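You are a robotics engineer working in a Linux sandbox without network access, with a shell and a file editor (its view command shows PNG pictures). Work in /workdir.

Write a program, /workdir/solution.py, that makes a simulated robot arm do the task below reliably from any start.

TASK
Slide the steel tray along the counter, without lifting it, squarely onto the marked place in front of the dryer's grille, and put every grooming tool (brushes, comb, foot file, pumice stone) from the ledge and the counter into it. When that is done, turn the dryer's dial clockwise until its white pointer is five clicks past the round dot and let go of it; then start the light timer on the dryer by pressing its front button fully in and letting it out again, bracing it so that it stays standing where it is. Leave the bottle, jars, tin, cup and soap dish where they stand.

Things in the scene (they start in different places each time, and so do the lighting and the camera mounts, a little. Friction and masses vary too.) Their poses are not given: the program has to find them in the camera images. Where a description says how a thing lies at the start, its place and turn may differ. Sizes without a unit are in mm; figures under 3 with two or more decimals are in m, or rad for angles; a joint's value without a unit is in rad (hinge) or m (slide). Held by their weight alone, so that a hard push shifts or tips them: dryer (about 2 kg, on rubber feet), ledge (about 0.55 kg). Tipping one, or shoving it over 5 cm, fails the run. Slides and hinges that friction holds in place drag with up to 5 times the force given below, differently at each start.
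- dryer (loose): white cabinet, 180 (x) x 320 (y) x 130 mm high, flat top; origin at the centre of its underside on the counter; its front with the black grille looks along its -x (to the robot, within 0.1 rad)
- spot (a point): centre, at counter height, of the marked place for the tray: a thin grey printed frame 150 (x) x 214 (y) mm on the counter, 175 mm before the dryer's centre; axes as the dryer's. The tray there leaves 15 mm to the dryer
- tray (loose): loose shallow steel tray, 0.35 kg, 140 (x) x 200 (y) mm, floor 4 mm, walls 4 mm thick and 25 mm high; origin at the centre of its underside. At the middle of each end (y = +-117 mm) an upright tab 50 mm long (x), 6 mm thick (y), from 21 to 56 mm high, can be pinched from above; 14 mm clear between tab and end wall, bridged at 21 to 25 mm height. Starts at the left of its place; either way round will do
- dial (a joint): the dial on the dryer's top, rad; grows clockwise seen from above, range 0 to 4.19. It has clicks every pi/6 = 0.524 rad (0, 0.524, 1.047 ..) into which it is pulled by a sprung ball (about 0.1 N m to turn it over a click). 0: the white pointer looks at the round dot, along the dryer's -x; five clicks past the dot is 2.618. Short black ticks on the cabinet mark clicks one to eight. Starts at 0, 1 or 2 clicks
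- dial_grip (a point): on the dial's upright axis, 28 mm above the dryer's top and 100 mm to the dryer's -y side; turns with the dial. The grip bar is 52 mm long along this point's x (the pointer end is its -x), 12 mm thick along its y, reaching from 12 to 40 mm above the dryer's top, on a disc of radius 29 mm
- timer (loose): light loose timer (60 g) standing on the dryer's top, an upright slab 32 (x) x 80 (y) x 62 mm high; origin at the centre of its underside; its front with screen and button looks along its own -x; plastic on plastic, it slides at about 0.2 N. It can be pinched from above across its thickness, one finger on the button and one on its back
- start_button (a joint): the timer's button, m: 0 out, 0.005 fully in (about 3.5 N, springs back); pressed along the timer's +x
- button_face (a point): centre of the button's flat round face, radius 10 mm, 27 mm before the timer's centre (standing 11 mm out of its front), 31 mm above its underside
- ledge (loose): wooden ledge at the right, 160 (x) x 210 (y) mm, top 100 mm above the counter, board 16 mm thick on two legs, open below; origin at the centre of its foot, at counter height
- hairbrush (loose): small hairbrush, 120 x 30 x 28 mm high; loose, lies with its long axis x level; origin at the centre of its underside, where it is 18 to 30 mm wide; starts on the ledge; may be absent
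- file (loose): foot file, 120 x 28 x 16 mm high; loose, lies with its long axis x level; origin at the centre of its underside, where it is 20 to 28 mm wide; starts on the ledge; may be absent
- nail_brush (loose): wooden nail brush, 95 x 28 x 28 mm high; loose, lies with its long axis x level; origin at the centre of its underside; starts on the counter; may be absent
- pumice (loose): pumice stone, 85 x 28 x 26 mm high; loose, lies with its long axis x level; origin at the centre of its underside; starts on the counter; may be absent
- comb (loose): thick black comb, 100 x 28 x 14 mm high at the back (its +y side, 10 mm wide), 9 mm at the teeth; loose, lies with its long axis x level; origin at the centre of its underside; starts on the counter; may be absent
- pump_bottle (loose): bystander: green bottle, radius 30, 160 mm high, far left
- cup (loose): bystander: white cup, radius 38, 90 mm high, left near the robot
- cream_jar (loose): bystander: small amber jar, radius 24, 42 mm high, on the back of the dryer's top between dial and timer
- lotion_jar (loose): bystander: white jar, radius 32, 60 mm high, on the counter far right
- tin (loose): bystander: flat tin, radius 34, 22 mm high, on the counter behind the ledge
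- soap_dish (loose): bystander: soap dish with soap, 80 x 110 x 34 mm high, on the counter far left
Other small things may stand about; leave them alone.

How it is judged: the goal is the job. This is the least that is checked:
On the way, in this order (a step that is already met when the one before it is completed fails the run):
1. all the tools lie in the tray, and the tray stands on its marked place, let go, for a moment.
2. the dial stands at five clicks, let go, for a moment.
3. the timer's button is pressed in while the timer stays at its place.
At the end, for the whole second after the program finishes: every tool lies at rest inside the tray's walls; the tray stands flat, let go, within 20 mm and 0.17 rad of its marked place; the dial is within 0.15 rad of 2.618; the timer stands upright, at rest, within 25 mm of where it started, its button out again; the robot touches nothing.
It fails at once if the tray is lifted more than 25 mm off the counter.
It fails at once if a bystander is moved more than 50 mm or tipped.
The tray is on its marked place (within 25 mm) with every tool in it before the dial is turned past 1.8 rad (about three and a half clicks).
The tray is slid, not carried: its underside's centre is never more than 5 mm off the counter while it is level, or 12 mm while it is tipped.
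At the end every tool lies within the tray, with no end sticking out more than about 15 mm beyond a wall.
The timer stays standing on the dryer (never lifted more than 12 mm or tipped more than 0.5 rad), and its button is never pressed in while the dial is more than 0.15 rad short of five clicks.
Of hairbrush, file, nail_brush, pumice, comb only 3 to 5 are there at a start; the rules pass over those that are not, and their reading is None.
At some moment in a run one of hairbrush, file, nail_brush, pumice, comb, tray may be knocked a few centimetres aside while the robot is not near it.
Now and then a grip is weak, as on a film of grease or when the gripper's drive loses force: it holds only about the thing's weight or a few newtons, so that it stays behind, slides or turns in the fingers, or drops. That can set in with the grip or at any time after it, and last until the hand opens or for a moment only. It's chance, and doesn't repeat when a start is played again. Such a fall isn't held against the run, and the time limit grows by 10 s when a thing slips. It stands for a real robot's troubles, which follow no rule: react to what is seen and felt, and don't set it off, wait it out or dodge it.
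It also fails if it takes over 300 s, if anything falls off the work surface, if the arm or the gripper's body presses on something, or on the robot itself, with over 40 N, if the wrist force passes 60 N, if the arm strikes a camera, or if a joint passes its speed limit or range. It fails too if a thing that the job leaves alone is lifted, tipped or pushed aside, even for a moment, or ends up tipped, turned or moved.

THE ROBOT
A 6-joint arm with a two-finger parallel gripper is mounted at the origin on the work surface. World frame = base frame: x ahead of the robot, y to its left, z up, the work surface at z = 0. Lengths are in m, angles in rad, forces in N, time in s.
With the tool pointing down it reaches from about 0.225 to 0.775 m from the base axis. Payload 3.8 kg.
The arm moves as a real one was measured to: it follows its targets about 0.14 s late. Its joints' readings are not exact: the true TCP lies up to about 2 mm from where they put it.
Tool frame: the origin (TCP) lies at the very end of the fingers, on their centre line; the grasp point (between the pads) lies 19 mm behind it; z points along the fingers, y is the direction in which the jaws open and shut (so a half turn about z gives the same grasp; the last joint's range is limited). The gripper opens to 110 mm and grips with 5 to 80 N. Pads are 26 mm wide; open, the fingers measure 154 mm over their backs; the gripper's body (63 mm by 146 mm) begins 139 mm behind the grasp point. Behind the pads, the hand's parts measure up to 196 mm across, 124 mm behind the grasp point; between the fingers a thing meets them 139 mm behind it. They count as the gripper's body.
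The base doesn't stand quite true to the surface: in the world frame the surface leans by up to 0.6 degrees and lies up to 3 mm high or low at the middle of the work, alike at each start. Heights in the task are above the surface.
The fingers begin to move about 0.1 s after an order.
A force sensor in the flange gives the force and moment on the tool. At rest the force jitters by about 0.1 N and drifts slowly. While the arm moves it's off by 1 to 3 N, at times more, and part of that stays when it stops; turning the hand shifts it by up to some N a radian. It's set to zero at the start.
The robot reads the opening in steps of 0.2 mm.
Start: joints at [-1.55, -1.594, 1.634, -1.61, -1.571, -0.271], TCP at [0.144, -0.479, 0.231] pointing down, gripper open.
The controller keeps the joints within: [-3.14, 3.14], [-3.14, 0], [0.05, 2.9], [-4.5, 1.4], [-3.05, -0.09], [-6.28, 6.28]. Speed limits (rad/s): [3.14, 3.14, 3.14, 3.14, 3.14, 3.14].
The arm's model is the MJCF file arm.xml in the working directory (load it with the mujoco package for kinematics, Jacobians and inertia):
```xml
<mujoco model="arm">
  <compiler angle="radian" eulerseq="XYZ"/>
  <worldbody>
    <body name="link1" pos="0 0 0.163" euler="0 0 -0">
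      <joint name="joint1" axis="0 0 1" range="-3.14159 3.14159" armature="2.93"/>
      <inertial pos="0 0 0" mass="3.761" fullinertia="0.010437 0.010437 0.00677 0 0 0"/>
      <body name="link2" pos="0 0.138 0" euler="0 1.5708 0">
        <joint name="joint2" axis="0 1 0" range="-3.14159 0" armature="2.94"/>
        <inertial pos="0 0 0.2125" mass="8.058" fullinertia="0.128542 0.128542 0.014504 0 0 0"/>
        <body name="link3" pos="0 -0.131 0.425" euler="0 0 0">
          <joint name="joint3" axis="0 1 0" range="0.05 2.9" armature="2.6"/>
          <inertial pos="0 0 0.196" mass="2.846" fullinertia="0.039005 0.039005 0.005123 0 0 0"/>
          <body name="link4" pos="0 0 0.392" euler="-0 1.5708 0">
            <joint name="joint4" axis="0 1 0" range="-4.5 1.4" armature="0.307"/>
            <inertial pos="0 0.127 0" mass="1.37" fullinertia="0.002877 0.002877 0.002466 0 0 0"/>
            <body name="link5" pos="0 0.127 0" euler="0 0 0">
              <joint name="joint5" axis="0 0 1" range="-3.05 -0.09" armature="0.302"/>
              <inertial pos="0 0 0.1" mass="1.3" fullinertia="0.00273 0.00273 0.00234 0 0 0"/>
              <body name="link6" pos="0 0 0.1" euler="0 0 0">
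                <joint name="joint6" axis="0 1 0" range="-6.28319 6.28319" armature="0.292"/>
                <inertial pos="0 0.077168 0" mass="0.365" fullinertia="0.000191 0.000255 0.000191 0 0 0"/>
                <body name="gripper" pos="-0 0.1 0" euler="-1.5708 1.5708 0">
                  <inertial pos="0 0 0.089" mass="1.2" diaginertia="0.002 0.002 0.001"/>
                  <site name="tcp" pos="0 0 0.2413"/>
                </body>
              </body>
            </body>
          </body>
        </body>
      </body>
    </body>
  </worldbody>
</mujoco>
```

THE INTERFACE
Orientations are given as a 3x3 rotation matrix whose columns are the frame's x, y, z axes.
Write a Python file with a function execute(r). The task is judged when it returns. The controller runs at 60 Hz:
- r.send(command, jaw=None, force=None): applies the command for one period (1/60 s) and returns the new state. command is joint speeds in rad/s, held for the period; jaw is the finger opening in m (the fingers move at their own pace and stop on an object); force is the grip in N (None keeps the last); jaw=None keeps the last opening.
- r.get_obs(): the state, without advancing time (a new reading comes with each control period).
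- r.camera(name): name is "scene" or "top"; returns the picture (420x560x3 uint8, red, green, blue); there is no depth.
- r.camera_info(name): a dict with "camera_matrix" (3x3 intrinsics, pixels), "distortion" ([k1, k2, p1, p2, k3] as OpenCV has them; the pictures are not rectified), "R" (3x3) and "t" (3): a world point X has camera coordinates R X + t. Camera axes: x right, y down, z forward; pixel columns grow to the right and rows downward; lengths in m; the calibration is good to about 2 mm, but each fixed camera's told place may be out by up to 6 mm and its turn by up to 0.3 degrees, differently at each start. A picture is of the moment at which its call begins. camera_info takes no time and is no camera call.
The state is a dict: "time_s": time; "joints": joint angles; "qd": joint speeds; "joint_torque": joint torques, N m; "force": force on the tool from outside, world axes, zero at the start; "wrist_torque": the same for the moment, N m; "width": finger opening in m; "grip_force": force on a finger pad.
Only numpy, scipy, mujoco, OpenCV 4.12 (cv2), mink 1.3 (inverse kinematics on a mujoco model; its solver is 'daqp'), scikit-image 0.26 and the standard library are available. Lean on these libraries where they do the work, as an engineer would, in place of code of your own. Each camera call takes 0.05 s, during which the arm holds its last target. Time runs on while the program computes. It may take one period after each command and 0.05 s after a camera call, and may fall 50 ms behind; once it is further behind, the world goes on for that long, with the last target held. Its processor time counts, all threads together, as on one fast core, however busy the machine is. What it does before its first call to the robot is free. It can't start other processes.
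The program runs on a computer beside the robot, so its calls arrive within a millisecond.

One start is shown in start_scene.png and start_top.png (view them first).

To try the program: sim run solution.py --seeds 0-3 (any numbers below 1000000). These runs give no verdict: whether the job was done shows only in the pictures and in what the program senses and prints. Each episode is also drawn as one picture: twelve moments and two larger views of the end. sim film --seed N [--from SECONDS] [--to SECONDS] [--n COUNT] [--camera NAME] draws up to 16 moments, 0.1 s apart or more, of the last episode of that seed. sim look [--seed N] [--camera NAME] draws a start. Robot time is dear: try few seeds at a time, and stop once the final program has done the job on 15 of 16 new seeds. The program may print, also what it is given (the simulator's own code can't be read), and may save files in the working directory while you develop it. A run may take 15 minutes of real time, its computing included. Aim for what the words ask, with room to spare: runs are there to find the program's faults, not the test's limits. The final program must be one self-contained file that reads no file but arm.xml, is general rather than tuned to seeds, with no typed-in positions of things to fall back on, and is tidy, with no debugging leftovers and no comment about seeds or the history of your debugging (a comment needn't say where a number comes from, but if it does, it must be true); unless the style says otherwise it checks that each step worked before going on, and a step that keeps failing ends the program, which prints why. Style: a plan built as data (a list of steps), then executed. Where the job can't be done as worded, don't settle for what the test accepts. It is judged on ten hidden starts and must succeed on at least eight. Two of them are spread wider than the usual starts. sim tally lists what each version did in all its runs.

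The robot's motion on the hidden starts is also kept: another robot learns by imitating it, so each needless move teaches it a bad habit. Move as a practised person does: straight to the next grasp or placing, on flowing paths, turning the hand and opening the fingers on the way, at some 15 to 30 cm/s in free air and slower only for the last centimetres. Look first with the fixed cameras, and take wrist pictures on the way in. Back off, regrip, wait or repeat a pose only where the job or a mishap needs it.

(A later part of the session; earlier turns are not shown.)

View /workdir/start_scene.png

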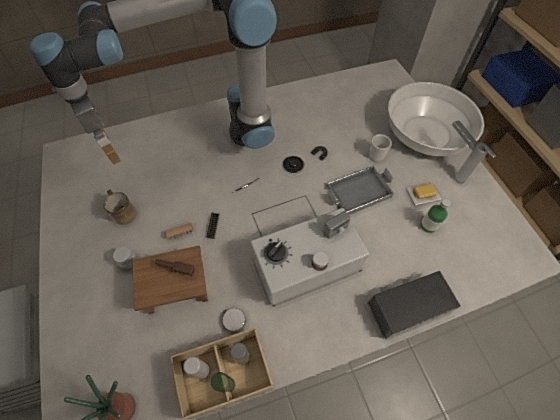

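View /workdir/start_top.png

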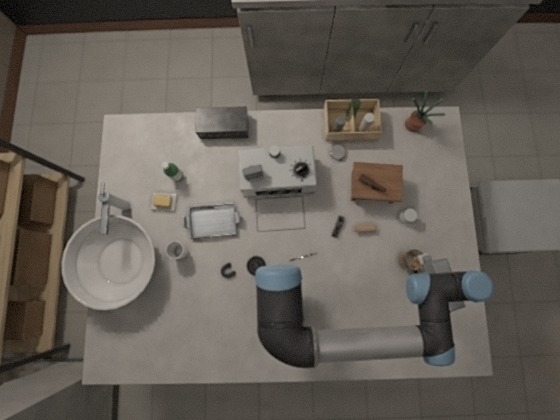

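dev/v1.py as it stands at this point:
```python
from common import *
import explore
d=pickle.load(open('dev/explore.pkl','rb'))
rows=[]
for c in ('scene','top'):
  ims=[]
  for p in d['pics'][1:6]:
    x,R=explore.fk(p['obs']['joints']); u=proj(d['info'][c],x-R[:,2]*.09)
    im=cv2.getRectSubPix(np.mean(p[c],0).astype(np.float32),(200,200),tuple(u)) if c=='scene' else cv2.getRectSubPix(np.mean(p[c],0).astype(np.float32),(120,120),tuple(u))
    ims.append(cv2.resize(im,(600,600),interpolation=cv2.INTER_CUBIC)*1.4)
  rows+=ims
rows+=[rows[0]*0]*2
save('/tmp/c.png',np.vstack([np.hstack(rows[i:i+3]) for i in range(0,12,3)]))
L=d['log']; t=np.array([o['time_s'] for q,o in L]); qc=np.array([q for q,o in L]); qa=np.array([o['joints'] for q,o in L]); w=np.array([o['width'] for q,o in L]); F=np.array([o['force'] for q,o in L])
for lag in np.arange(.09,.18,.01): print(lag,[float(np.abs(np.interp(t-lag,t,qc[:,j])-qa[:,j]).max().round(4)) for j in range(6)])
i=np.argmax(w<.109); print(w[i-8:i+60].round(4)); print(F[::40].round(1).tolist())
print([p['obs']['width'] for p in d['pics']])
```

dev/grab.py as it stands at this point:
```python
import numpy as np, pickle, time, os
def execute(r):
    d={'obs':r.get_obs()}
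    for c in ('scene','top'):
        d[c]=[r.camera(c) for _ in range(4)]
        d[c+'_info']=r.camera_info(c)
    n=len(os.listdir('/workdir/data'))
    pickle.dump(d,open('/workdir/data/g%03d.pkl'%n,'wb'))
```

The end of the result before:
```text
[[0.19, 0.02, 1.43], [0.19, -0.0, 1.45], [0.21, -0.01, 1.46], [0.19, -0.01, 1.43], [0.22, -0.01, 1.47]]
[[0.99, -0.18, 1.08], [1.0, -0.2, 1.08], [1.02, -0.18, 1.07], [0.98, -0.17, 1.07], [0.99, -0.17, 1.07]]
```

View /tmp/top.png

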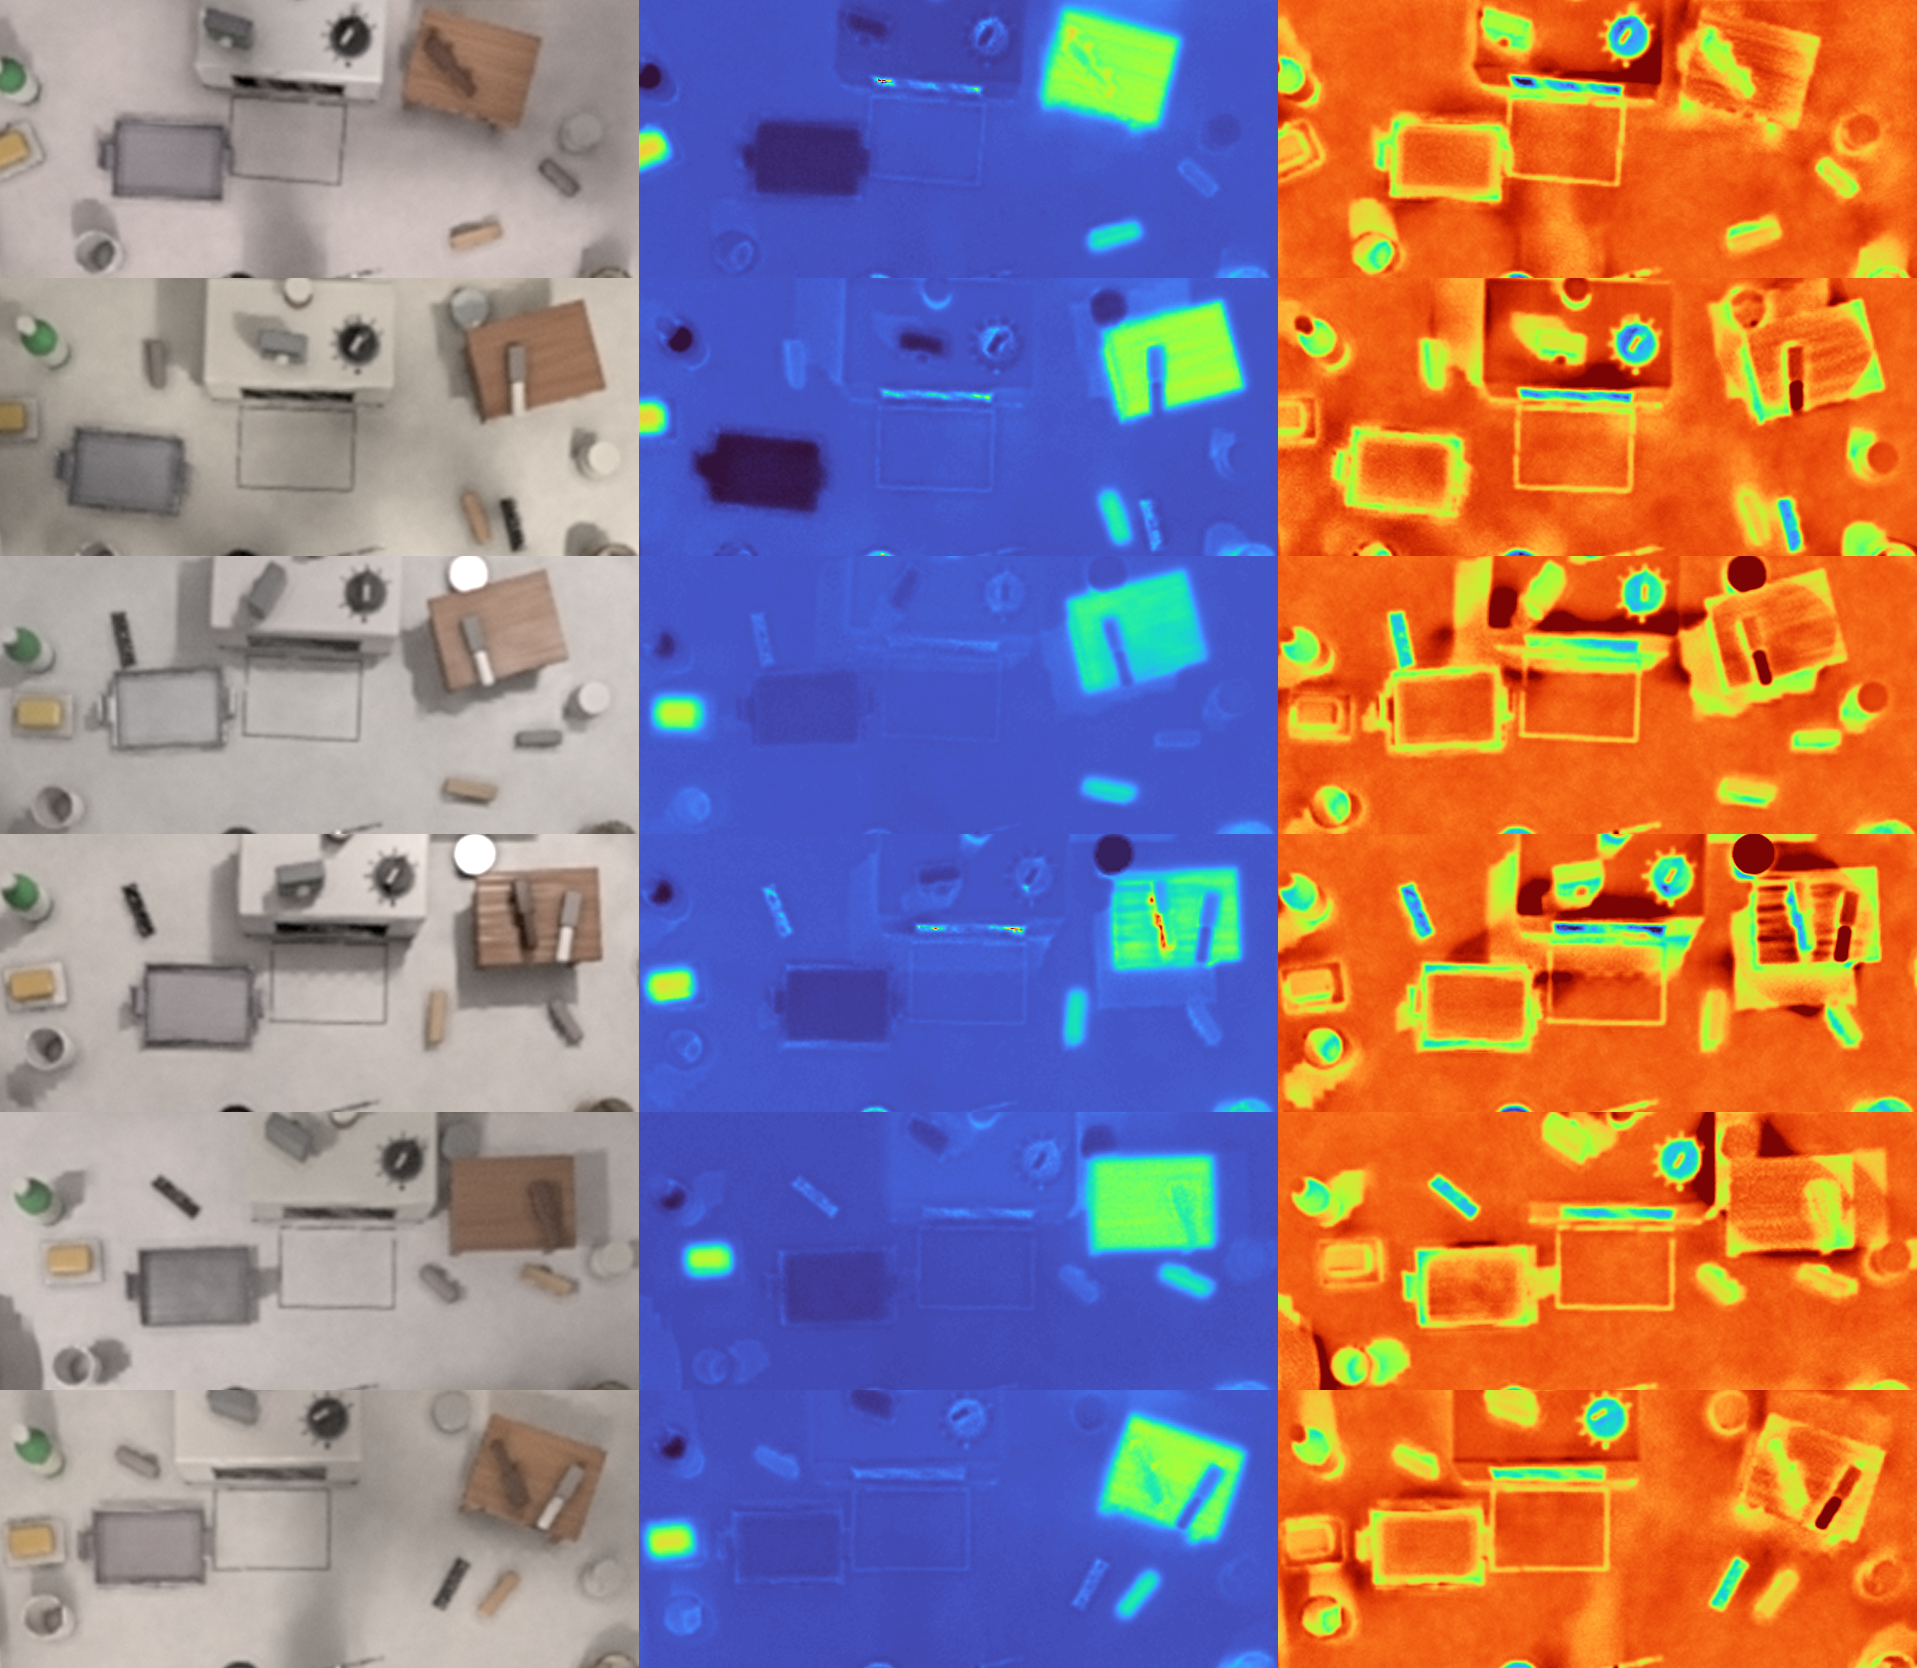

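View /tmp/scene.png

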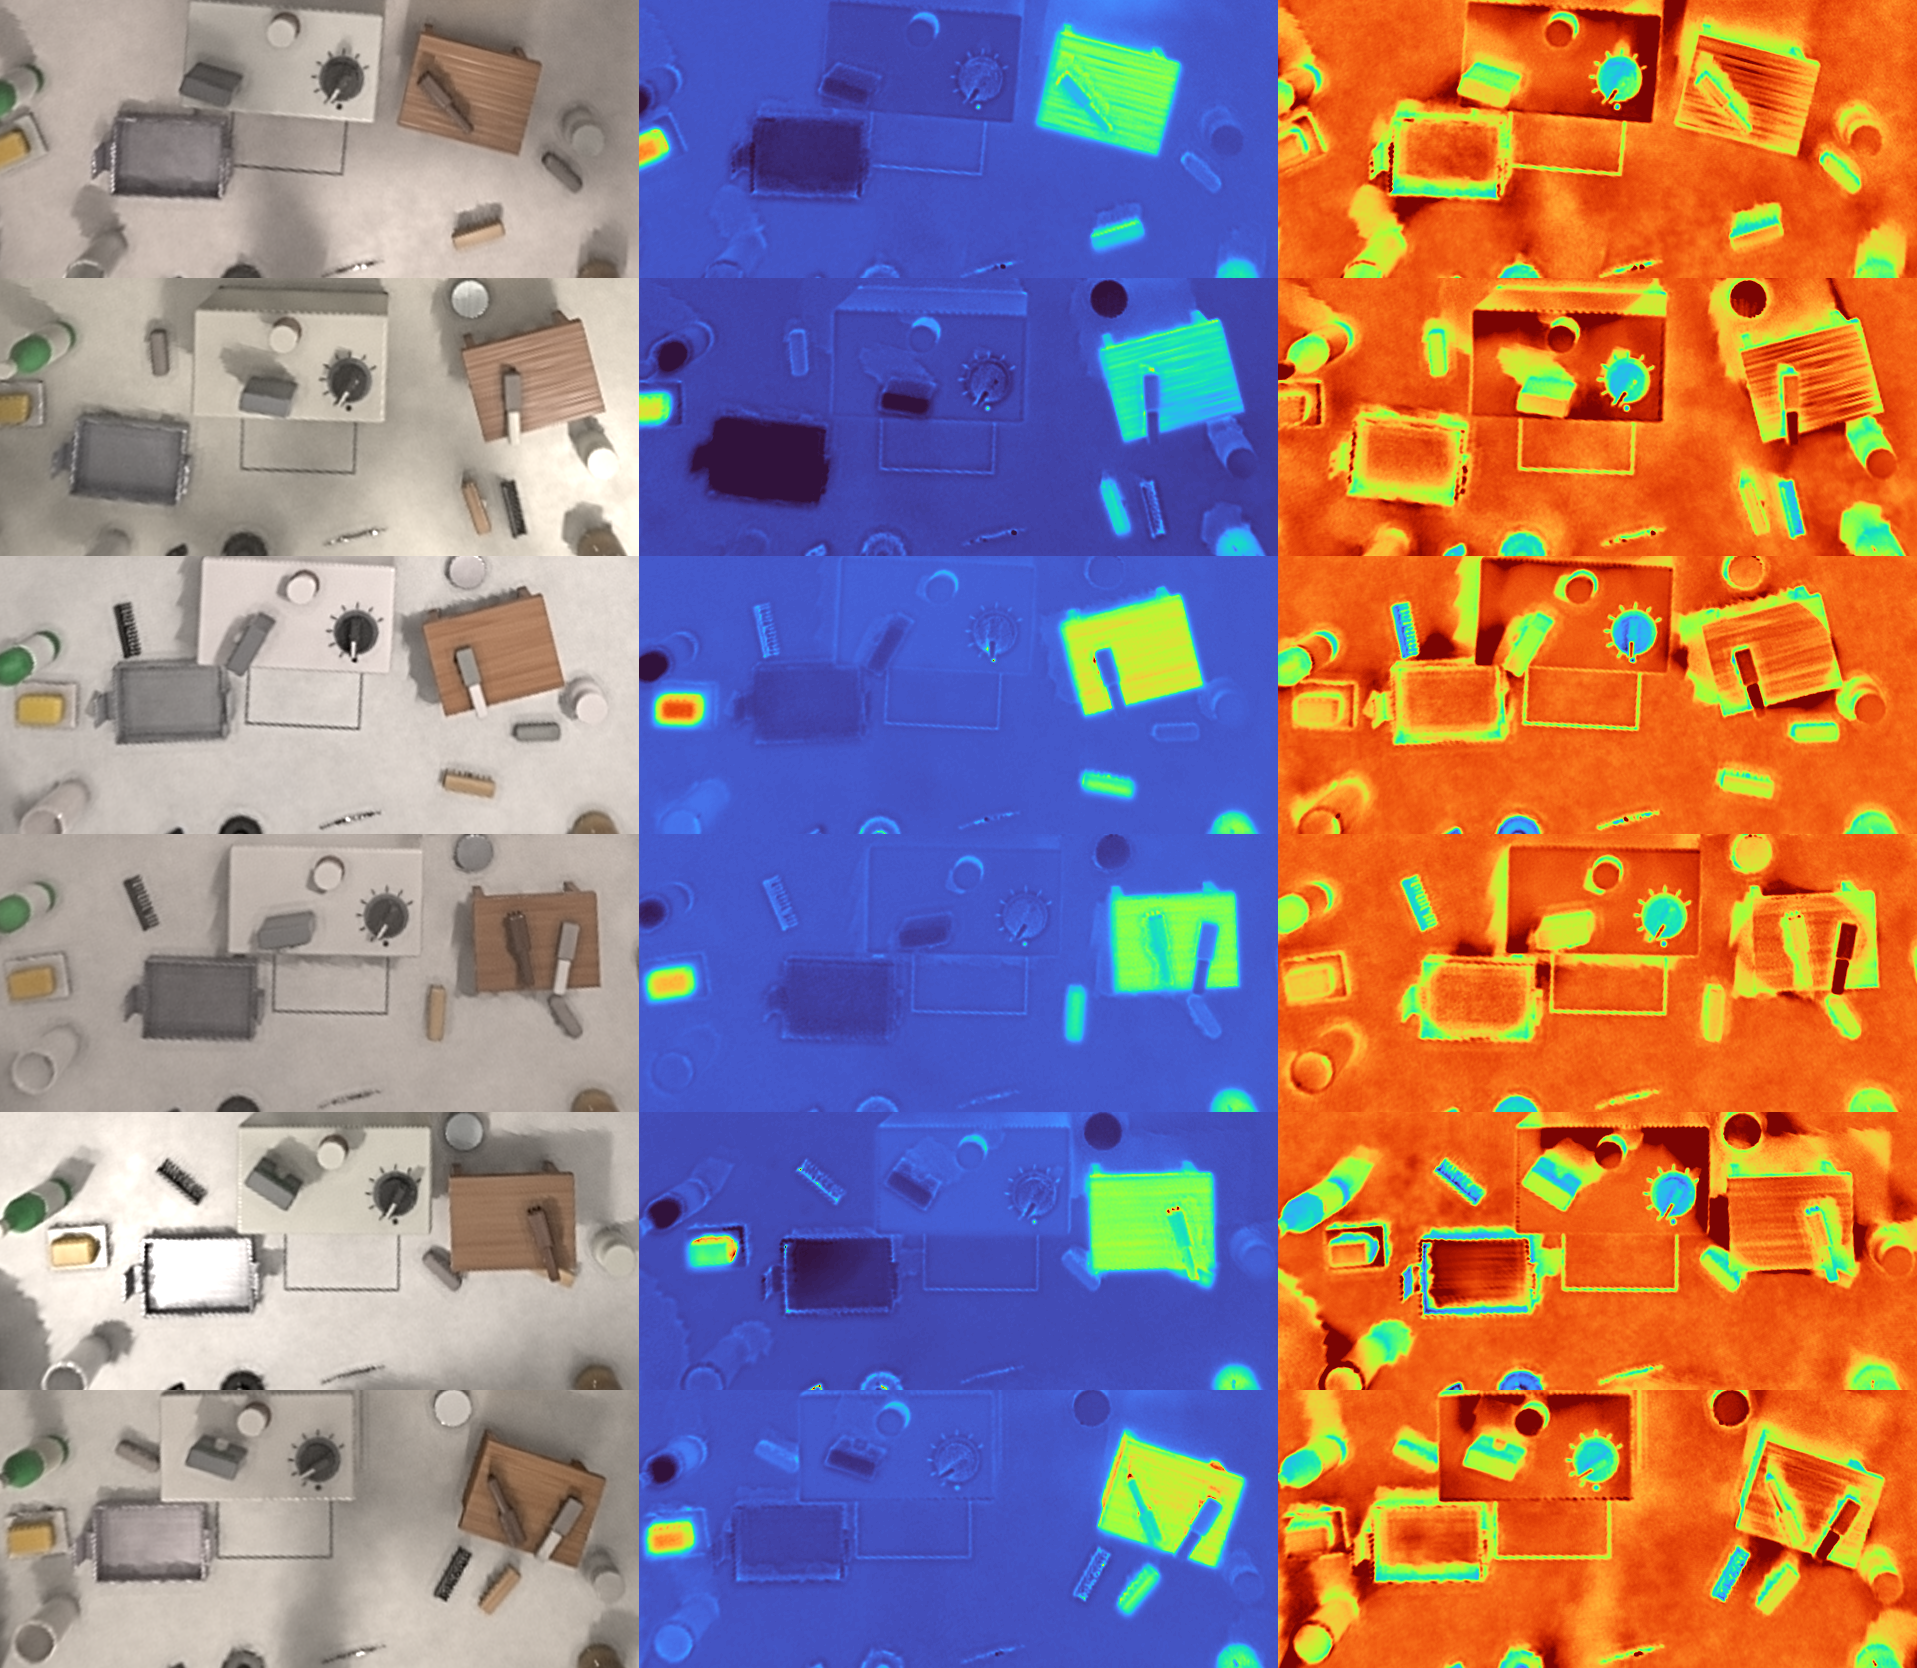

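```bash
cd /workdir; cat > dev/p1.py <<'E'
"""Slide the tray to the dryer, fill it with the grooming tools, set the dial and start the timer.

The two fixed cameras find every thing by fitting a rendered model of it to the pictures, and are
trued against the robot's own fingers. The job is then laid out as a list of steps (make_plan) and
run (execute); every step checks its result and is tried again if it did not work.

All poses are in the counter's frame: the base frame, levelled to the counter. Lengths in m.
"""
import copy
from dataclasses import dataclass, field, replace
from itertools import product

import cv2
import mink
import mujoco
import numpy as np
from scipy.ndimage import gaussian_filter1d
from scipy.optimize import least_squares, minimize
from scipy.spatial.transform import Rotation

cv2.setNumThreads(1)

# ---------------------------------------------------------------------------------- cell and job

DT = 1 / 60
# The counter in the base frame, measured by touch: z = height + slope_x * x + slope_y * y.
COUNTER_HEIGHT, COUNTER_SLOPE_X, COUNTER_SLOPE_Y = -0.0037, 0.005, -0.002
LEVEL_R = Rotation.from_rotvec([COUNTER_SLOPE_Y, -COUNTER_SLOPE_X, 0]).as_matrix()
LEVEL_T = np.array([0, 0, COUNTER_HEIGHT])
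WORK_AREA = (0.2, 0.86, -0.7, 0.7)  # x from, x to, y from, y to

DRYER_TOP, LEDGE_TOP, TRAY_FLOOR = 0.130, 0.100, 0.004
SPOT_BEFORE_DRYER = 0.175
TRAY_INSIDE = np.array([0.066, 0.096])  # half sizes
TAB_Y, TAB_THICKNESS = 0.117, 0.006
CLICK, TARGET_CLICKS, DIAL_BAR = np.pi / 6, 5, 0.012
TIMER_PRESSED = 0.038  # across the timer and its button when the button is fully in


class StepFailed(Exception):
    """A step did not have the effect it should have had."""


# ---------------------------------------------------------------------------------------- shapes

def rot(angle):
    c, s = np.cos(angle), np.sin(angle)
    return np.array([[c, -s, 0], [s, c, 0], [0, 0, 1]])


def wrap(angle, period=2 * np.pi):
    return (angle + period / 2) % period - period / 2


def prism(outline, z0, z1):
    """An upright convex prism from its anticlockwise outline and two heights, all given in mm."""
    return np.array(outline, float) / 1000, z0 / 1000, z1 / 1000


def box(x0, x1, y0, y1, z0, z1):
    return prism([(x0, y0), (x1, y0), (x1, y1), (x0, y1)], z0, z1)


def drum(radius, z0, z1):
    angles = np.arange(12) * np.pi / 6
    return prism(1.02 * radius * np.c_[np.cos(angles), np.sin(angles)], z0, z1)


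class Shape:
    """A solid made of prisms, listed from the bottom up, with what is needed to draw it."""

    def __init__(self, *parts, period=np.pi, outlined=None):
        self.parts, self.period = parts, period
        self.outlined = [parts[i] for i in outlined] if outlined else parts
        self.height = max(z1 for _, _, z1 in parts)
        self.radius = max(np.linalg.norm(outline, axis=1).max() for outline, _, _ in parts)
        corners, self.spans, self.faces, normals, self.tops = [], [], [], [], []
        for outline, z0, z1 in parts:
            n, first = len(outline), len(corners)
            corners += [(*xy, z) for z in (z0, z1) for xy in outline]
            self.spans.append(slice(first, first + 2 * n))
            for i in range(n):
                j = (i + 1) % n
                self.faces.append(first + np.array([i, j, j + n, i + n]))
                normals.append((outline[j, 1] - outline[i, 1], outline[i, 0] - outline[j, 0], 0))
            self.tops.append(len(self.faces))
            self.faces.append(first + n + np.arange(n))
            normals.append((0, 0, 1))
        self.corners, self.normals = np.array(corners), np.array(normals)
        self.anchors = self.corners[[face[0] for face in self.faces]]


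SHAPES = {
    "dryer": Shape(box(-90, 90, -160, 160, 0, 130)),
    "dial": Shape(drum(29, 0, 12), box(-26, 26, -6, 6, 12, 40), box(-26, -3, -3, 3, 40, 40.5),
                  period=2 * np.pi, outlined=[0]),
    "timer": Shape(box(-27, -16, -9, 9, 22, 40), box(-16, 16, -40, 40, 0, 62),
                   period=2 * np.pi, outlined=[1]),
    "ledge": Shape(box(-75, 75, -102, -88, 0, 84), box(-75, 75, 88, 102, 0, 84),
                   box(-80, 80, -105, 105, 84, 100), outlined=[2]),
    "tray": Shape(box(-70, 70, -100, 100, 0, 4),
                  box(-70, -66, -100, 100, 0, 25), box(66, 70, -100, 100, 0, 25),
                  box(-66, 66, -100, -96, 0, 25), box(-66, 66, 96, 100, 0, 25),
                  box(-25, 25, -114, -100, 21, 25), box(-25, 25, 100, 114, 21, 25),
                  box(-25, 25, -120, -114, 21, 56), box(-25, 25, 114, 120, 21, 56),
                  outlined=[1, 2, 3, 4, 5, 6]),
    "hairbrush": Shape(box(-60, -2, -9, 9, 10, 26), box(-2, 60, -15, 15, 0, 28), period=2 * np.pi),
    "file": Shape(box(-60, -3, -10, 10, 0, 16), box(-3, 60, -14, 14, 0, 16), period=2 * np.pi),
    "comb": Shape(box(-50, 50, -14, 14, 0, 12)),
    "nail_brush": Shape(box(-47.5, 47.5, -14, 14, 0, 28)),
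    "pumice": Shape(prism([(-42.5, -8), (-36, -14), (36, -14), (42.5, -8), (42.5, 8), (36, 14),
                           (-36, 14), (-42.5, 8)], 0, 23)),
    "cream_jar": Shape(drum(24, 0, 42), period=0),
    "lotion_jar": Shape(drum(32, 0, 60), period=0),
    "cup": Shape(drum(38, 0, 90), period=0),
    "pump_bottle": Shape(drum(30, 0, 115), drum(16, 115, 160), period=0, outlined=[0]),
    "soap_dish": Shape(box(-40, 40, -55, 55, 0, 14), box(-22, 22, -35, 35, 14, 34), outlined=[1]),
}
TOOLS = ("file", "hairbrush", "comb", "nail_brush", "pumice")

# A finger's thickness at several heights above its tip, and half its width.
FINGER_HEIGHTS = np.array([0, 0.020, 0.038, 0.085, 0.122, 0.147])
FINGER_THICKNESS = np.array([0.003, 0.013, 0.022, 0.036, 0.039, 0.043])
FINGER_HALF_WIDTH = 0.013


@dataclass
class Thing:
    name: str
    pose: np.ndarray  # x, y, yaw
    z: float = 0.0  # height of its underside
    shadow: np.ndarray = field(default_factory=lambda: np.zeros(2))  # shadow's run per unit height

    @property
    def shape(self):
        return SHAPES[self.name]

    @property
    def origin(self):
        return np.array([*self.pose[:2], self.z])

    def to_world(self, points):
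        return np.asarray(points) @ rot(self.pose[2]).T + self.origin

    def to_local(self, points):
        return (np.asarray(points) - self.origin) @ rot(self.pose[2])

    def hulls(self):
        corners = self.to_world(self.shape.corners)
        return [corners[span] for span in self.shape.spans]


# --------------------------------------------------------------------------------------- cameras

class Camera:
    """A fixed camera, with a correction (turn, shift) to its told mounting."""

    def __init__(self, info, blur):
        self.focal = info["camera_matrix"][0, 0]
        self.matrix, self.distortion = info["camera_matrix"], np.asarray(info["distortion"], float)
        self.told_R = info["R"] @ LEVEL_R
        self.told_eye = LEVEL_R.T @ (-info["R"].T @ info["t"] - LEVEL_T)
        self.blur = blur
        self.correct(np.zeros(6))

    def correct(self, correction):
        self.R = Rotation.from_rotvec(correction[:3]).as_matrix() @ self.told_R
        self.eye = self.told_eye + correction[3:]

    def project(self, points):
        p = (points - self.eye) @ self.R.T
        xy = p[..., :2] / np.maximum(p[..., 2:], 0.05)
        r2 = np.minimum((xy * xy).sum(-1, keepdims=True), 2.0)
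        k1, k2, _, _, k3 = self.distortion
        return xy * (1 + r2 * (k1 + r2 * (k2 + r2 * k3))) * self.focal + self.matrix[:2, 2]

    def locate(self, pixel, z):
        """The point at height z that is seen at a pixel."""
        xy = cv2.undistortPoints(np.reshape(pixel, (1, 1, 2)), self.matrix, self.distortion)
        ray = self.R.T @ np.r_[xy.ravel(), 1]
        return self.eye + ray * (z - self.eye[2]) / ray[2]


def fill_hull(image, pixels, value):
    hull = cv2.convexHull(np.round(pixels * 16).astype(np.int32))
    cv2.fillConvexPoly(image, hull, value, shift=4)


def grow(mask, pixels):
    return cv2.dilate(mask, cv2.getStructuringElement(cv2.MORPH_ELLIPSE, (2 * pixels + 1,) * 2))


def sample(image, pixels):
    pixels = pixels.astype(np.float32)
    return cv2.remap(image, pixels[..., 0], pixels[..., 1], cv2.INTER_LINEAR,
                     borderMode=cv2.BORDER_REPLICATE)


def warmth(rgb):
    return (rgb[..., 0] - rgb[..., 2]) / (rgb[..., 0] + rgb[..., 2] + 0.05)


def grid(area, step, z):
    x, y = np.meshgrid(np.arange(*area[:2], step), np.arange(*area[2:], step))
    return np.dstack([x, y, np.full_like(x, z)])


class View:
    """One picture, scaled so that the counter is white, and the part of it that the arm hides."""

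    def __init__(self, camera, picture, arm_hulls):
        self.camera = camera
        self.arm = self.mask(arm_hulls)
        pixels = camera.project(grid(WORK_AREA, 0.025, 0))
        counter = sample(picture, pixels)[sample(self.arm, pixels) == 0]
        self.rgb = picture.astype(np.float32) / np.median(counter, axis=0).astype(np.float32)

    def mask(self, hulls):
        mask = np.zeros((420, 560), np.uint8)
        for hull in hulls:
            fill_hull(mask, self.camera.project(hull), 1)
        return mask

    def hidden(self, things):
        return grow(self.mask([hull for thing in things for hull in thing.hulls()]), 1) | self.arm


# ------------------------------------------------------------------------------- finding a thing

def ramp(value, low, high):
    return np.clip((value - low) / (high - low), 0, 1)


def colour_cue(name, rgb):
    """How much each pixel has the colour of a thing's top, from 0 to 1."""
    light, warm = rgb.mean(-1), warmth(rgb)
    if name in ("dial", "comb"):
        return ramp(light, 0.6, 0.35) * ramp(warm, 0.25, 0.15)
    if name in ("ledge", "nail_brush"):
        return ramp(warm, 0.06, 0.16)
    if name == "soap_dish":
        return ramp(warm, 0.15, 0.3) * ramp(rgb[..., 1] / (rgb[..., 0] + 0.01), 0.7, 0.8)
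    if name == "hairbrush":
        return ramp(light, 0.7, 0.35) * ramp(warm, 0.04, 0.1)
    if name in ("pumice", "timer"):
        return ramp(light, 0.95, 0.65) * ramp(warm, 0.12, 0.07)
    if name == "file":
        return ramp(warm, 0.18, 0.06)
    if name == "pump_bottle":
        return ramp(rgb[..., 1] / (rgb[..., 0] + 0.01), 1.1, 1.4)
    return np.zeros_like(light)


SEARCH_STEP = 0.004


def make_templates(shape):
    """Per yaw, a template of the outline's edge directions and of inside against surroundings."""
    half, fine = int(shape.radius / SEARCH_STEP) + 5, 4
    size, templates = 2 * half + 1, []
    turns = int(np.clip(shape.radius * shape.period / 0.007, 1, 60))
    for yaw in np.arange(turns) * shape.period / turns:
        inside = np.zeros((size * fine,) * 2, np.uint8)
        for outline, _, _ in shape.outlined:
            pixels = outline @ rot(yaw)[:2, :2].T / SEARCH_STEP
            fill_hull(inside, (pixels + half + 0.5) * fine - 0.5, 1)
        ring = grow(inside, 3 * fine) - inside
        inside, ring = (cv2.resize(m.astype(np.float32), (size, size), interpolation=cv2.INTER_AREA)
                        for m in (inside, ring))
        edges = edge_directions(inside[..., None], np.inf)
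        edges /= np.linalg.norm(edges, axis=-1).sum()
        templates.append((yaw, np.dstack([edges, inside / inside.sum() - ring / ring.sum()])))
    return templates


def edge_directions(image, saturation):
    """Edges as (cos, sin) of twice their angle, so that light-dark and dark-light look alike."""
    gx, gy = (cv2.Sobel(image, cv2.CV_32F, *d, scale=1 / 8).reshape(image.shape)
              for d in ((1, 0), (0, 1)))
    edges = np.dstack([(gx * gx - gy * gy).mean(-1), 2 * (gx * gy).mean(-1)])
    strength = np.sqrt(np.linalg.norm(edges, axis=-1, keepdims=True)) + 1e-6
    return edges / strength / (1 + strength / saturation)


TEMPLATES = {name: make_templates(shape) for name, shape in SHAPES.items() if name != "dryer"}


def candidates(name, views, area, z, others=(), count=1, allowed=None):
    """The likeliest rough poses of a thing whose origin lies within an area, best first."""
    shape, templates, saturation = SHAPES[name], TEMPLATES[name], 0.04
    pad = (len(templates[0][1]) // 2) * SEARCH_STEP
    points = grid(np.add(area, [-pad, pad, -pad, pad]), SEARCH_STEP, z + shape.outlined[-1][2])
    features, seen = 0, 0
    for view in views:
        pixels = view.camera.project(points)
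        rgb = sample(view.rgb, pixels)
        visible = 1 - sample(view.hidden(others).astype(np.float32), pixels)[..., None]
        features += visible * np.dstack([edge_directions(rgb, saturation) / saturation,
                                         colour_cue(name, rgb)])
        seen += visible
    features = (features / np.maximum(seen, 1)).astype(np.float32)
    scores = np.array([cv2.matchTemplate(features, t, cv2.TM_CCORR) for _, t in templates])
    margin = len(templates[0][1]) // 2
    points = points[margin:-margin, margin:-margin]
    best, found = scores.max(0), []
    if allowed:
        best[~allowed(points)] = -1
    for _ in range(count):
        at = np.unravel_index(best.argmax(), best.shape)
        yaw = templates[scores[:, at[0], at[1]].argmax()][0]
        found.append((best[at], Thing(name, np.r_[points[at][:2], yaw], z)))
        best[np.linalg.norm(points - points[at], axis=-1) < 0.035] = -1
    return found


class Patch:
    """The pixels round a thing in one view, and how well a drawing of the thing explains them.

    Each face, the shadow and the ground get whatever colour suits the picture best.
    """
    FINE = 4

    def __init__(self, view, thing, others, support=None):
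        self.camera = view.camera
        region = grow(view.mask(thing.hulls() + [self.cast(thing, h) for h in thing.hulls()]), 4)
        x, y, w, h = cv2.boundingRect(region)
        self.corner, self.size, window = np.array([x, y]), (h, w), np.s_[y:y + h, x:x + w]
        hidden = view.hidden(others)[window]
        body = view.mask(thing.hulls())[window]
        self.visible = (body > hidden).sum() / max(body.sum(), 1)
        self.used = region[window] > hidden
        self.rgb = view.rgb[window][self.used].astype(float)
        self.weight = np.ones(len(self.rgb))
        self.slopes = np.argwhere(self.used) / self.size - 0.5
        self.cells = np.kron(np.arange(h * w).reshape(h, w), np.ones((self.FINE,) * 2, int))
        self.ground = np.zeros(self.cells.shape, np.uint8)
        if support:
            top = support.to_world(support.shape.corners[support.shape.faces[-1]])
            fill_hull(self.ground, self.fine(top), 1)

    @staticmethod
    def cast(thing, points):
        return points + (points[:, 2:] - thing.z) * np.r_[thing.shadow, -1]

    def fine(self, points):
        return (self.camera.project(points) - self.corner + 0.5) * self.FINE - 0.5

    def misfit(self, thing):
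        """The picture less the drawing, for each pixel; keeps the colours found."""
        shape, labels = thing.shape, self.ground.copy()
        corners = thing.to_world(shape.corners)
        shadow = self.fine(self.cast(thing, corners))
        for span in shape.spans:
            fill_hull(labels, shadow[span], 2)
        pixels = np.round(self.fine(corners) * 16).astype(np.int32)
        facing = ((thing.to_local(self.camera.eye) - shape.anchors) * shape.normals).sum(1) > 0
        shown = np.flatnonzero(facing)
        for label, face in enumerate(shown, 3):
            cv2.fillConvexPoly(labels, pixels[shape.faces[face]], label, shift=4)
        n = len(shown) + 3
        cover = np.bincount((self.cells * n + labels).ravel(), minlength=self.used.size * n)
        cover = cover.reshape(*self.size, n).astype(np.float32) / self.FINE ** 2
        cover = cv2.GaussianBlur(cover, (5, 5), self.camera.blur)[self.used]
        basis = np.hstack([cover, cover[:, :2].sum(1, keepdims=True) * self.slopes])
        weighted, mean = basis.T * self.weight, self.rgb.mean(0)
        colours = np.linalg.solve(weighted @ basis + 0.1 * np.eye(n + 2),
                                  weighted @ (self.rgb - mean))
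        self.top_colours = mean + colours[3 + np.searchsorted(shown, shape.tops)]
        return self.rgb - mean - basis @ colours


def robust_descent(patches, misfits, start, steps, prior, rounds):
    """Gauss-Newton on a Cauchy loss; prior is each unknown's spread about its start."""
    noise = 0.06

    def loss(x):
        errors = [(e * e).mean(1) / noise ** 2 for e in misfits(x)]
        return sum(np.log1p(e).sum() for e in errors) + (((x - start) / prior) ** 2).sum(), errors

    def residuals(x):
        return np.concatenate([(e * np.sqrt(p.weight / 3)[:, None] / noise).ravel()
                               for p, e in zip(patches, misfits(x))] + [(x - start) / prior])

    x = np.array(start, float)
    cost, errors = loss(x)
    for turn in range(rounds):
        for patch, error in zip(patches, errors):
            patch.weight = 1 / (1 + error)
        here, sign = residuals(x), (-1) ** turn
        jacobian = np.array([sign * (residuals(x + sign * d) - here) for d in np.diag(steps)]).T
        move = np.linalg.lstsq(jacobian, -here, rcond=None)[0]
        move *= steps / max(1, np.abs(move).max() / 3)
        trials = [(*loss(x + k * move), x + k * move) for k in (1, 2)]
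        cost, errors, x = min(trials + [(cost, errors, x)], key=lambda trial: trial[0])
    return x, loss(x)[0] / sum(len(e) for e in errors)


@dataclass
class Fit:
    thing: Thing
    loss: float
    colours: np.ndarray  # of the top of each part
    visible: float


def fit(thing, views, others=(), support=None, rounds=4, shadows=True, flip=False):
    """Refine a thing's pose (and shadow) against the views; None if none of them shows it."""
    patches = [Patch(view, thing, others, support) for view in views]
    patches = [patch for patch in patches if patch.visible > 0.3]
    if not patches:
        return None
    shape = thing.shape
    free = np.array([True, True, shape.period > 0, shadows, shadows])
    steps = np.array([0.0015, 0.0015, 0.002 / shape.radius, *[0.002 / shape.height] * 2])[free]
    prior = np.array([0.02, 0.02, 0.5, 0.15, 0.15])[free]

    def moved(x):
        state = np.r_[thing.pose, thing.shadow]
        state[free] = x
        return replace(thing, pose=state[:3], shadow=state[3:])

    def descend(half_turns):
        start = (np.r_[thing.pose, thing.shadow] + [0, 0, half_turns * np.pi, 0, 0])[free]
        x, loss = robust_descent(patches, lambda x: [p.misfit(moved(x)) for p in patches],
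                                 start, steps, prior, rounds)
        seen = [p.visible ** 2 for p in patches]
        return Fit(moved(x), loss, np.average([p.top_colours for p in patches], 0, seen),
                   max(p.visible for p in patches))

    return min(map(descend, range(1 + flip)), key=lambda result: result.loss)


def find_shadow(thing, views, others, support=None):
    """The shadow direction that suits the pictures best, from a coarse set."""
    patches = [Patch(view, replace(thing, shadow=np.zeros(2)), others, support) for view in views]
    options = [length * rot(a)[:2, 0] for length in (0.3, 0.7) for a in np.arange(10) * np.pi / 5]
    return min(options, key=lambda shadow: sum(
        (patch.misfit(replace(thing, shadow=shadow)) ** 2).sum() for patch in patches))


def fit_marked_place(view, guess, others, reach):
    """The pose of the printed frame near a guess: the pose that puts it on thin dark lines."""
    light = view.rgb.mean(-1)
    ridges = cv2.morphologyEx(light, cv2.MORPH_BLACKHAT, np.ones((5, 5), np.uint8))
    ridges = cv2.GaussianBlur(np.minimum(ridges, 0.3), (0, 0), 0.8) * (1 - view.hidden(others))
    along = np.linspace(-1, 1, 40)
    outline = np.vstack([np.c_[along, 0 * along + s][:, ::order] for s in (-1, 1)
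                         for order in (1, -1)]) * [0.075, 0.107]
    outline = np.c_[outline, np.zeros(len(outline))]

    def darkness(poses):
        points = np.array([outline @ rot(yaw).T + [x, y, 0] for x, y, yaw in poses])
        return sample(ridges, view.camera.project(points)).mean(1)

    poses = guess + np.array(list(product(*[np.linspace(-r, r, 9) for r in reach])))
    start = poses[darkness(poses).argmax()]
    simplex = start + np.vstack([np.zeros(3), np.diag([0.002, 0.002, 0.02])])
    result = minimize(lambda pose: -darkness([pose])[0], start, method="Nelder-Mead",
                      options=dict(initial_simplex=simplex, xatol=2e-4))
    return result.x, -result.fun


def finger_hulls(position, R, width, length=0.12):
    """The two fingers from their tips up to a length, as world points."""
    heights = np.r_[FINGER_HEIGHTS[FINGER_HEIGHTS < length], length]
    backs = np.interp(heights, FINGER_HEIGHTS, FINGER_THICKNESS)
    finger = np.array([(x, width / 2 + y, -h) for x in (-FINGER_HALF_WIDTH, FINGER_HALF_WIDTH)
                       for h, back in zip(heights, backs) for y in (0, back)])
    return [position + (finger * [1, side, 1]) @ R.T for side in (-1, 1)]


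def sight_fingers(view, position, R, width, others):
    """(point, pixel): where a point between the orange fingers is seen; None if they are hidden."""
    camera, fine = view.camera, 5
    hulls = finger_hulls(position, R, width)
    pixels = [camera.project(hull) for hull in hulls]
    corner = np.floor(np.vstack(pixels).min(0)) - 6
    size = (np.ceil(np.vstack(pixels).max(0)) + 7 - corner).astype(int)
    drawing = np.zeros(size[::-1] * fine, np.uint8)
    for outline in pixels:
        fill_hull(drawing, (outline - corner + 0.5) * fine - 0.5, 1)
    drawing = cv2.GaussianBlur(drawing.astype(np.float32), (0, 0), fine * (camera.blur + 0.3))
    used = grow(view.mask(finger_hulls(position, R, width, 0.085)), 4)
    upper = [np.vstack([h[(position - h) @ R[:, 2] > 0.1] - k * R[:, 2] for k in (-0.01, 0.04)])
             for h in hulls]
    blocked = grow(view.mask(upper + [h for thing in others for h in thing.hulls()]), 2)
    rows, columns = np.nonzero(used > blocked)
    if len(rows) < 0.5 * used.sum() or len(rows) < 100:
        return None
    orange = ramp(warmth(view.rgb[rows, columns]), 0.0, 0.4)
    at = (np.c_[columns, rows] - corner + 0.5) * fine - 0.5

    def match(shifts):
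        drawn = sample(drawing, at - fine * shifts[:, None])
        drawn -= drawn.mean(1, keepdims=True)
        return drawn @ orange / (np.linalg.norm(drawn, axis=1) * orange.std() * len(at) ** 0.5 + 1e-9)

    shift = np.zeros(2)
    for step in (1.0, 0.2):
        shifts = shift + step * np.array(list(product(range(-4, 5), repeat=2)))
        scores = match(shifts)
        shift = shifts[scores.argmax()]
    point = position - 0.04 * R[:, 2]
    return (point, camera.project(point) + shift, scores.max()) if scores.max() > 0.8 else None
E
cat > dev/t1.py <<'E'
from p1 import *
import pickle, time, explore
d=pickle.load(open('dev/explore.pkl','rb'))
cams={c:Camera(d['info'][c],b) for c,b in(('scene',.55),('top',1.))}
for p in d['pics']:
    x,R=explore.fk(p['obs']['joints']); x=LEVEL_R.T@(x-LEVEL_T); R=LEVEL_R.T@R
    for c in cams:
        v=View(cams[c],p[c][0],[]); t=time.time(); s=sight_fingers(v,x,R,p['obs']['width'],[])
        print(c,x.round(3),None if s is None else ((s[1]-cams[c].project(s[0])).round(2),round(s[2],2)),round(time.time()-t,3))
for n in range(20):
    d=pickle.load(open('data/g%03d.pkl'%n,'rb')); cam=Camera(d['scene_info'],.55)
    x,R=explore.fk(d['obs']['joints']); x=LEVEL_R.T@(x-LEVEL_T); R=LEVEL_R.T@R
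    s=sight_fingers(View(cam,d['scene'][0],[]),x,R,.11,[]); print(n,None if s is None else ((s[1]-cam.project(s[0])).round(2),round(s[2],2)))
E
python dev/t1.py
```

```text
scene [ 0.145 -0.479  0.233] (array([-1.8, -1.8]), np.float32(0.82)) 0.008
top [ 0.145 -0.479  0.233] None 0.004
scene [ 0.582 -0.121  0.421] (array([-1.6, -1.8]), np.float32(0.85)) 0.008
top [ 0.582 -0.121  0.421] None 0.004
scene [ 0.843 -0.131  0.619] (array([-3.2, -1.4]), np.float32(0.88)) 0.019
top [ 0.843 -0.131  0.619] None 0.005
scene [ 0.843 -0.131  0.619] (array([-3.2, -1.4]), np.float32(0.9)) 0.013
top [ 0.843 -0.131  0.619] None 0.003
scene [ 0.843 -0.131  0.619] None 0.018
top [ 0.843 -0.131  0.619] (array([1.2, 0.2]), np.float32(0.96)) 0.006
scene [ 0.843 -0.131  0.619] None 0.016
top [ 0.843 -0.131  0.619] (array([1.2, 0. ]), np.float32(0.94)) 0.006
scene [ 0.29  -0.34   0.014] None 0.002
top [ 0.29  -0.34   0.014] None 0.002
scene [ 0.47  -0.04   0.013] None 0.002
top [ 0.47  -0.04   0.013] None 0.002
scene [0.29  0.27  0.015] (array([ 0.6, -2.4]), np.float32(0.93)) 0.004
top [0.29  0.27  0.015] None 0.002
scene [0.7   0.29  0.013] None 0.004
top [0.7   0.29  0.013] None 0.002
scene [ 0.52  -0.54   0.012] None 0.002
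top [ 0.52  -0.54   0.012] None 0.002
0 None
1 (array([-1.6, -1.6]), np.float32(0.83))
2 (array([-1.8, -3.2]), np.float32(0.82))
3 None
4 None
5 None
6 None
7 None
8 None
9 None
10 None
11 (array([ 0.8, -1. ]), np.float32(0.85))
12 None
13 None
14 None
15 None
16 (array([-1.2, -0.4]), np.float32(0.82))
17 None
18 None
19 None
```

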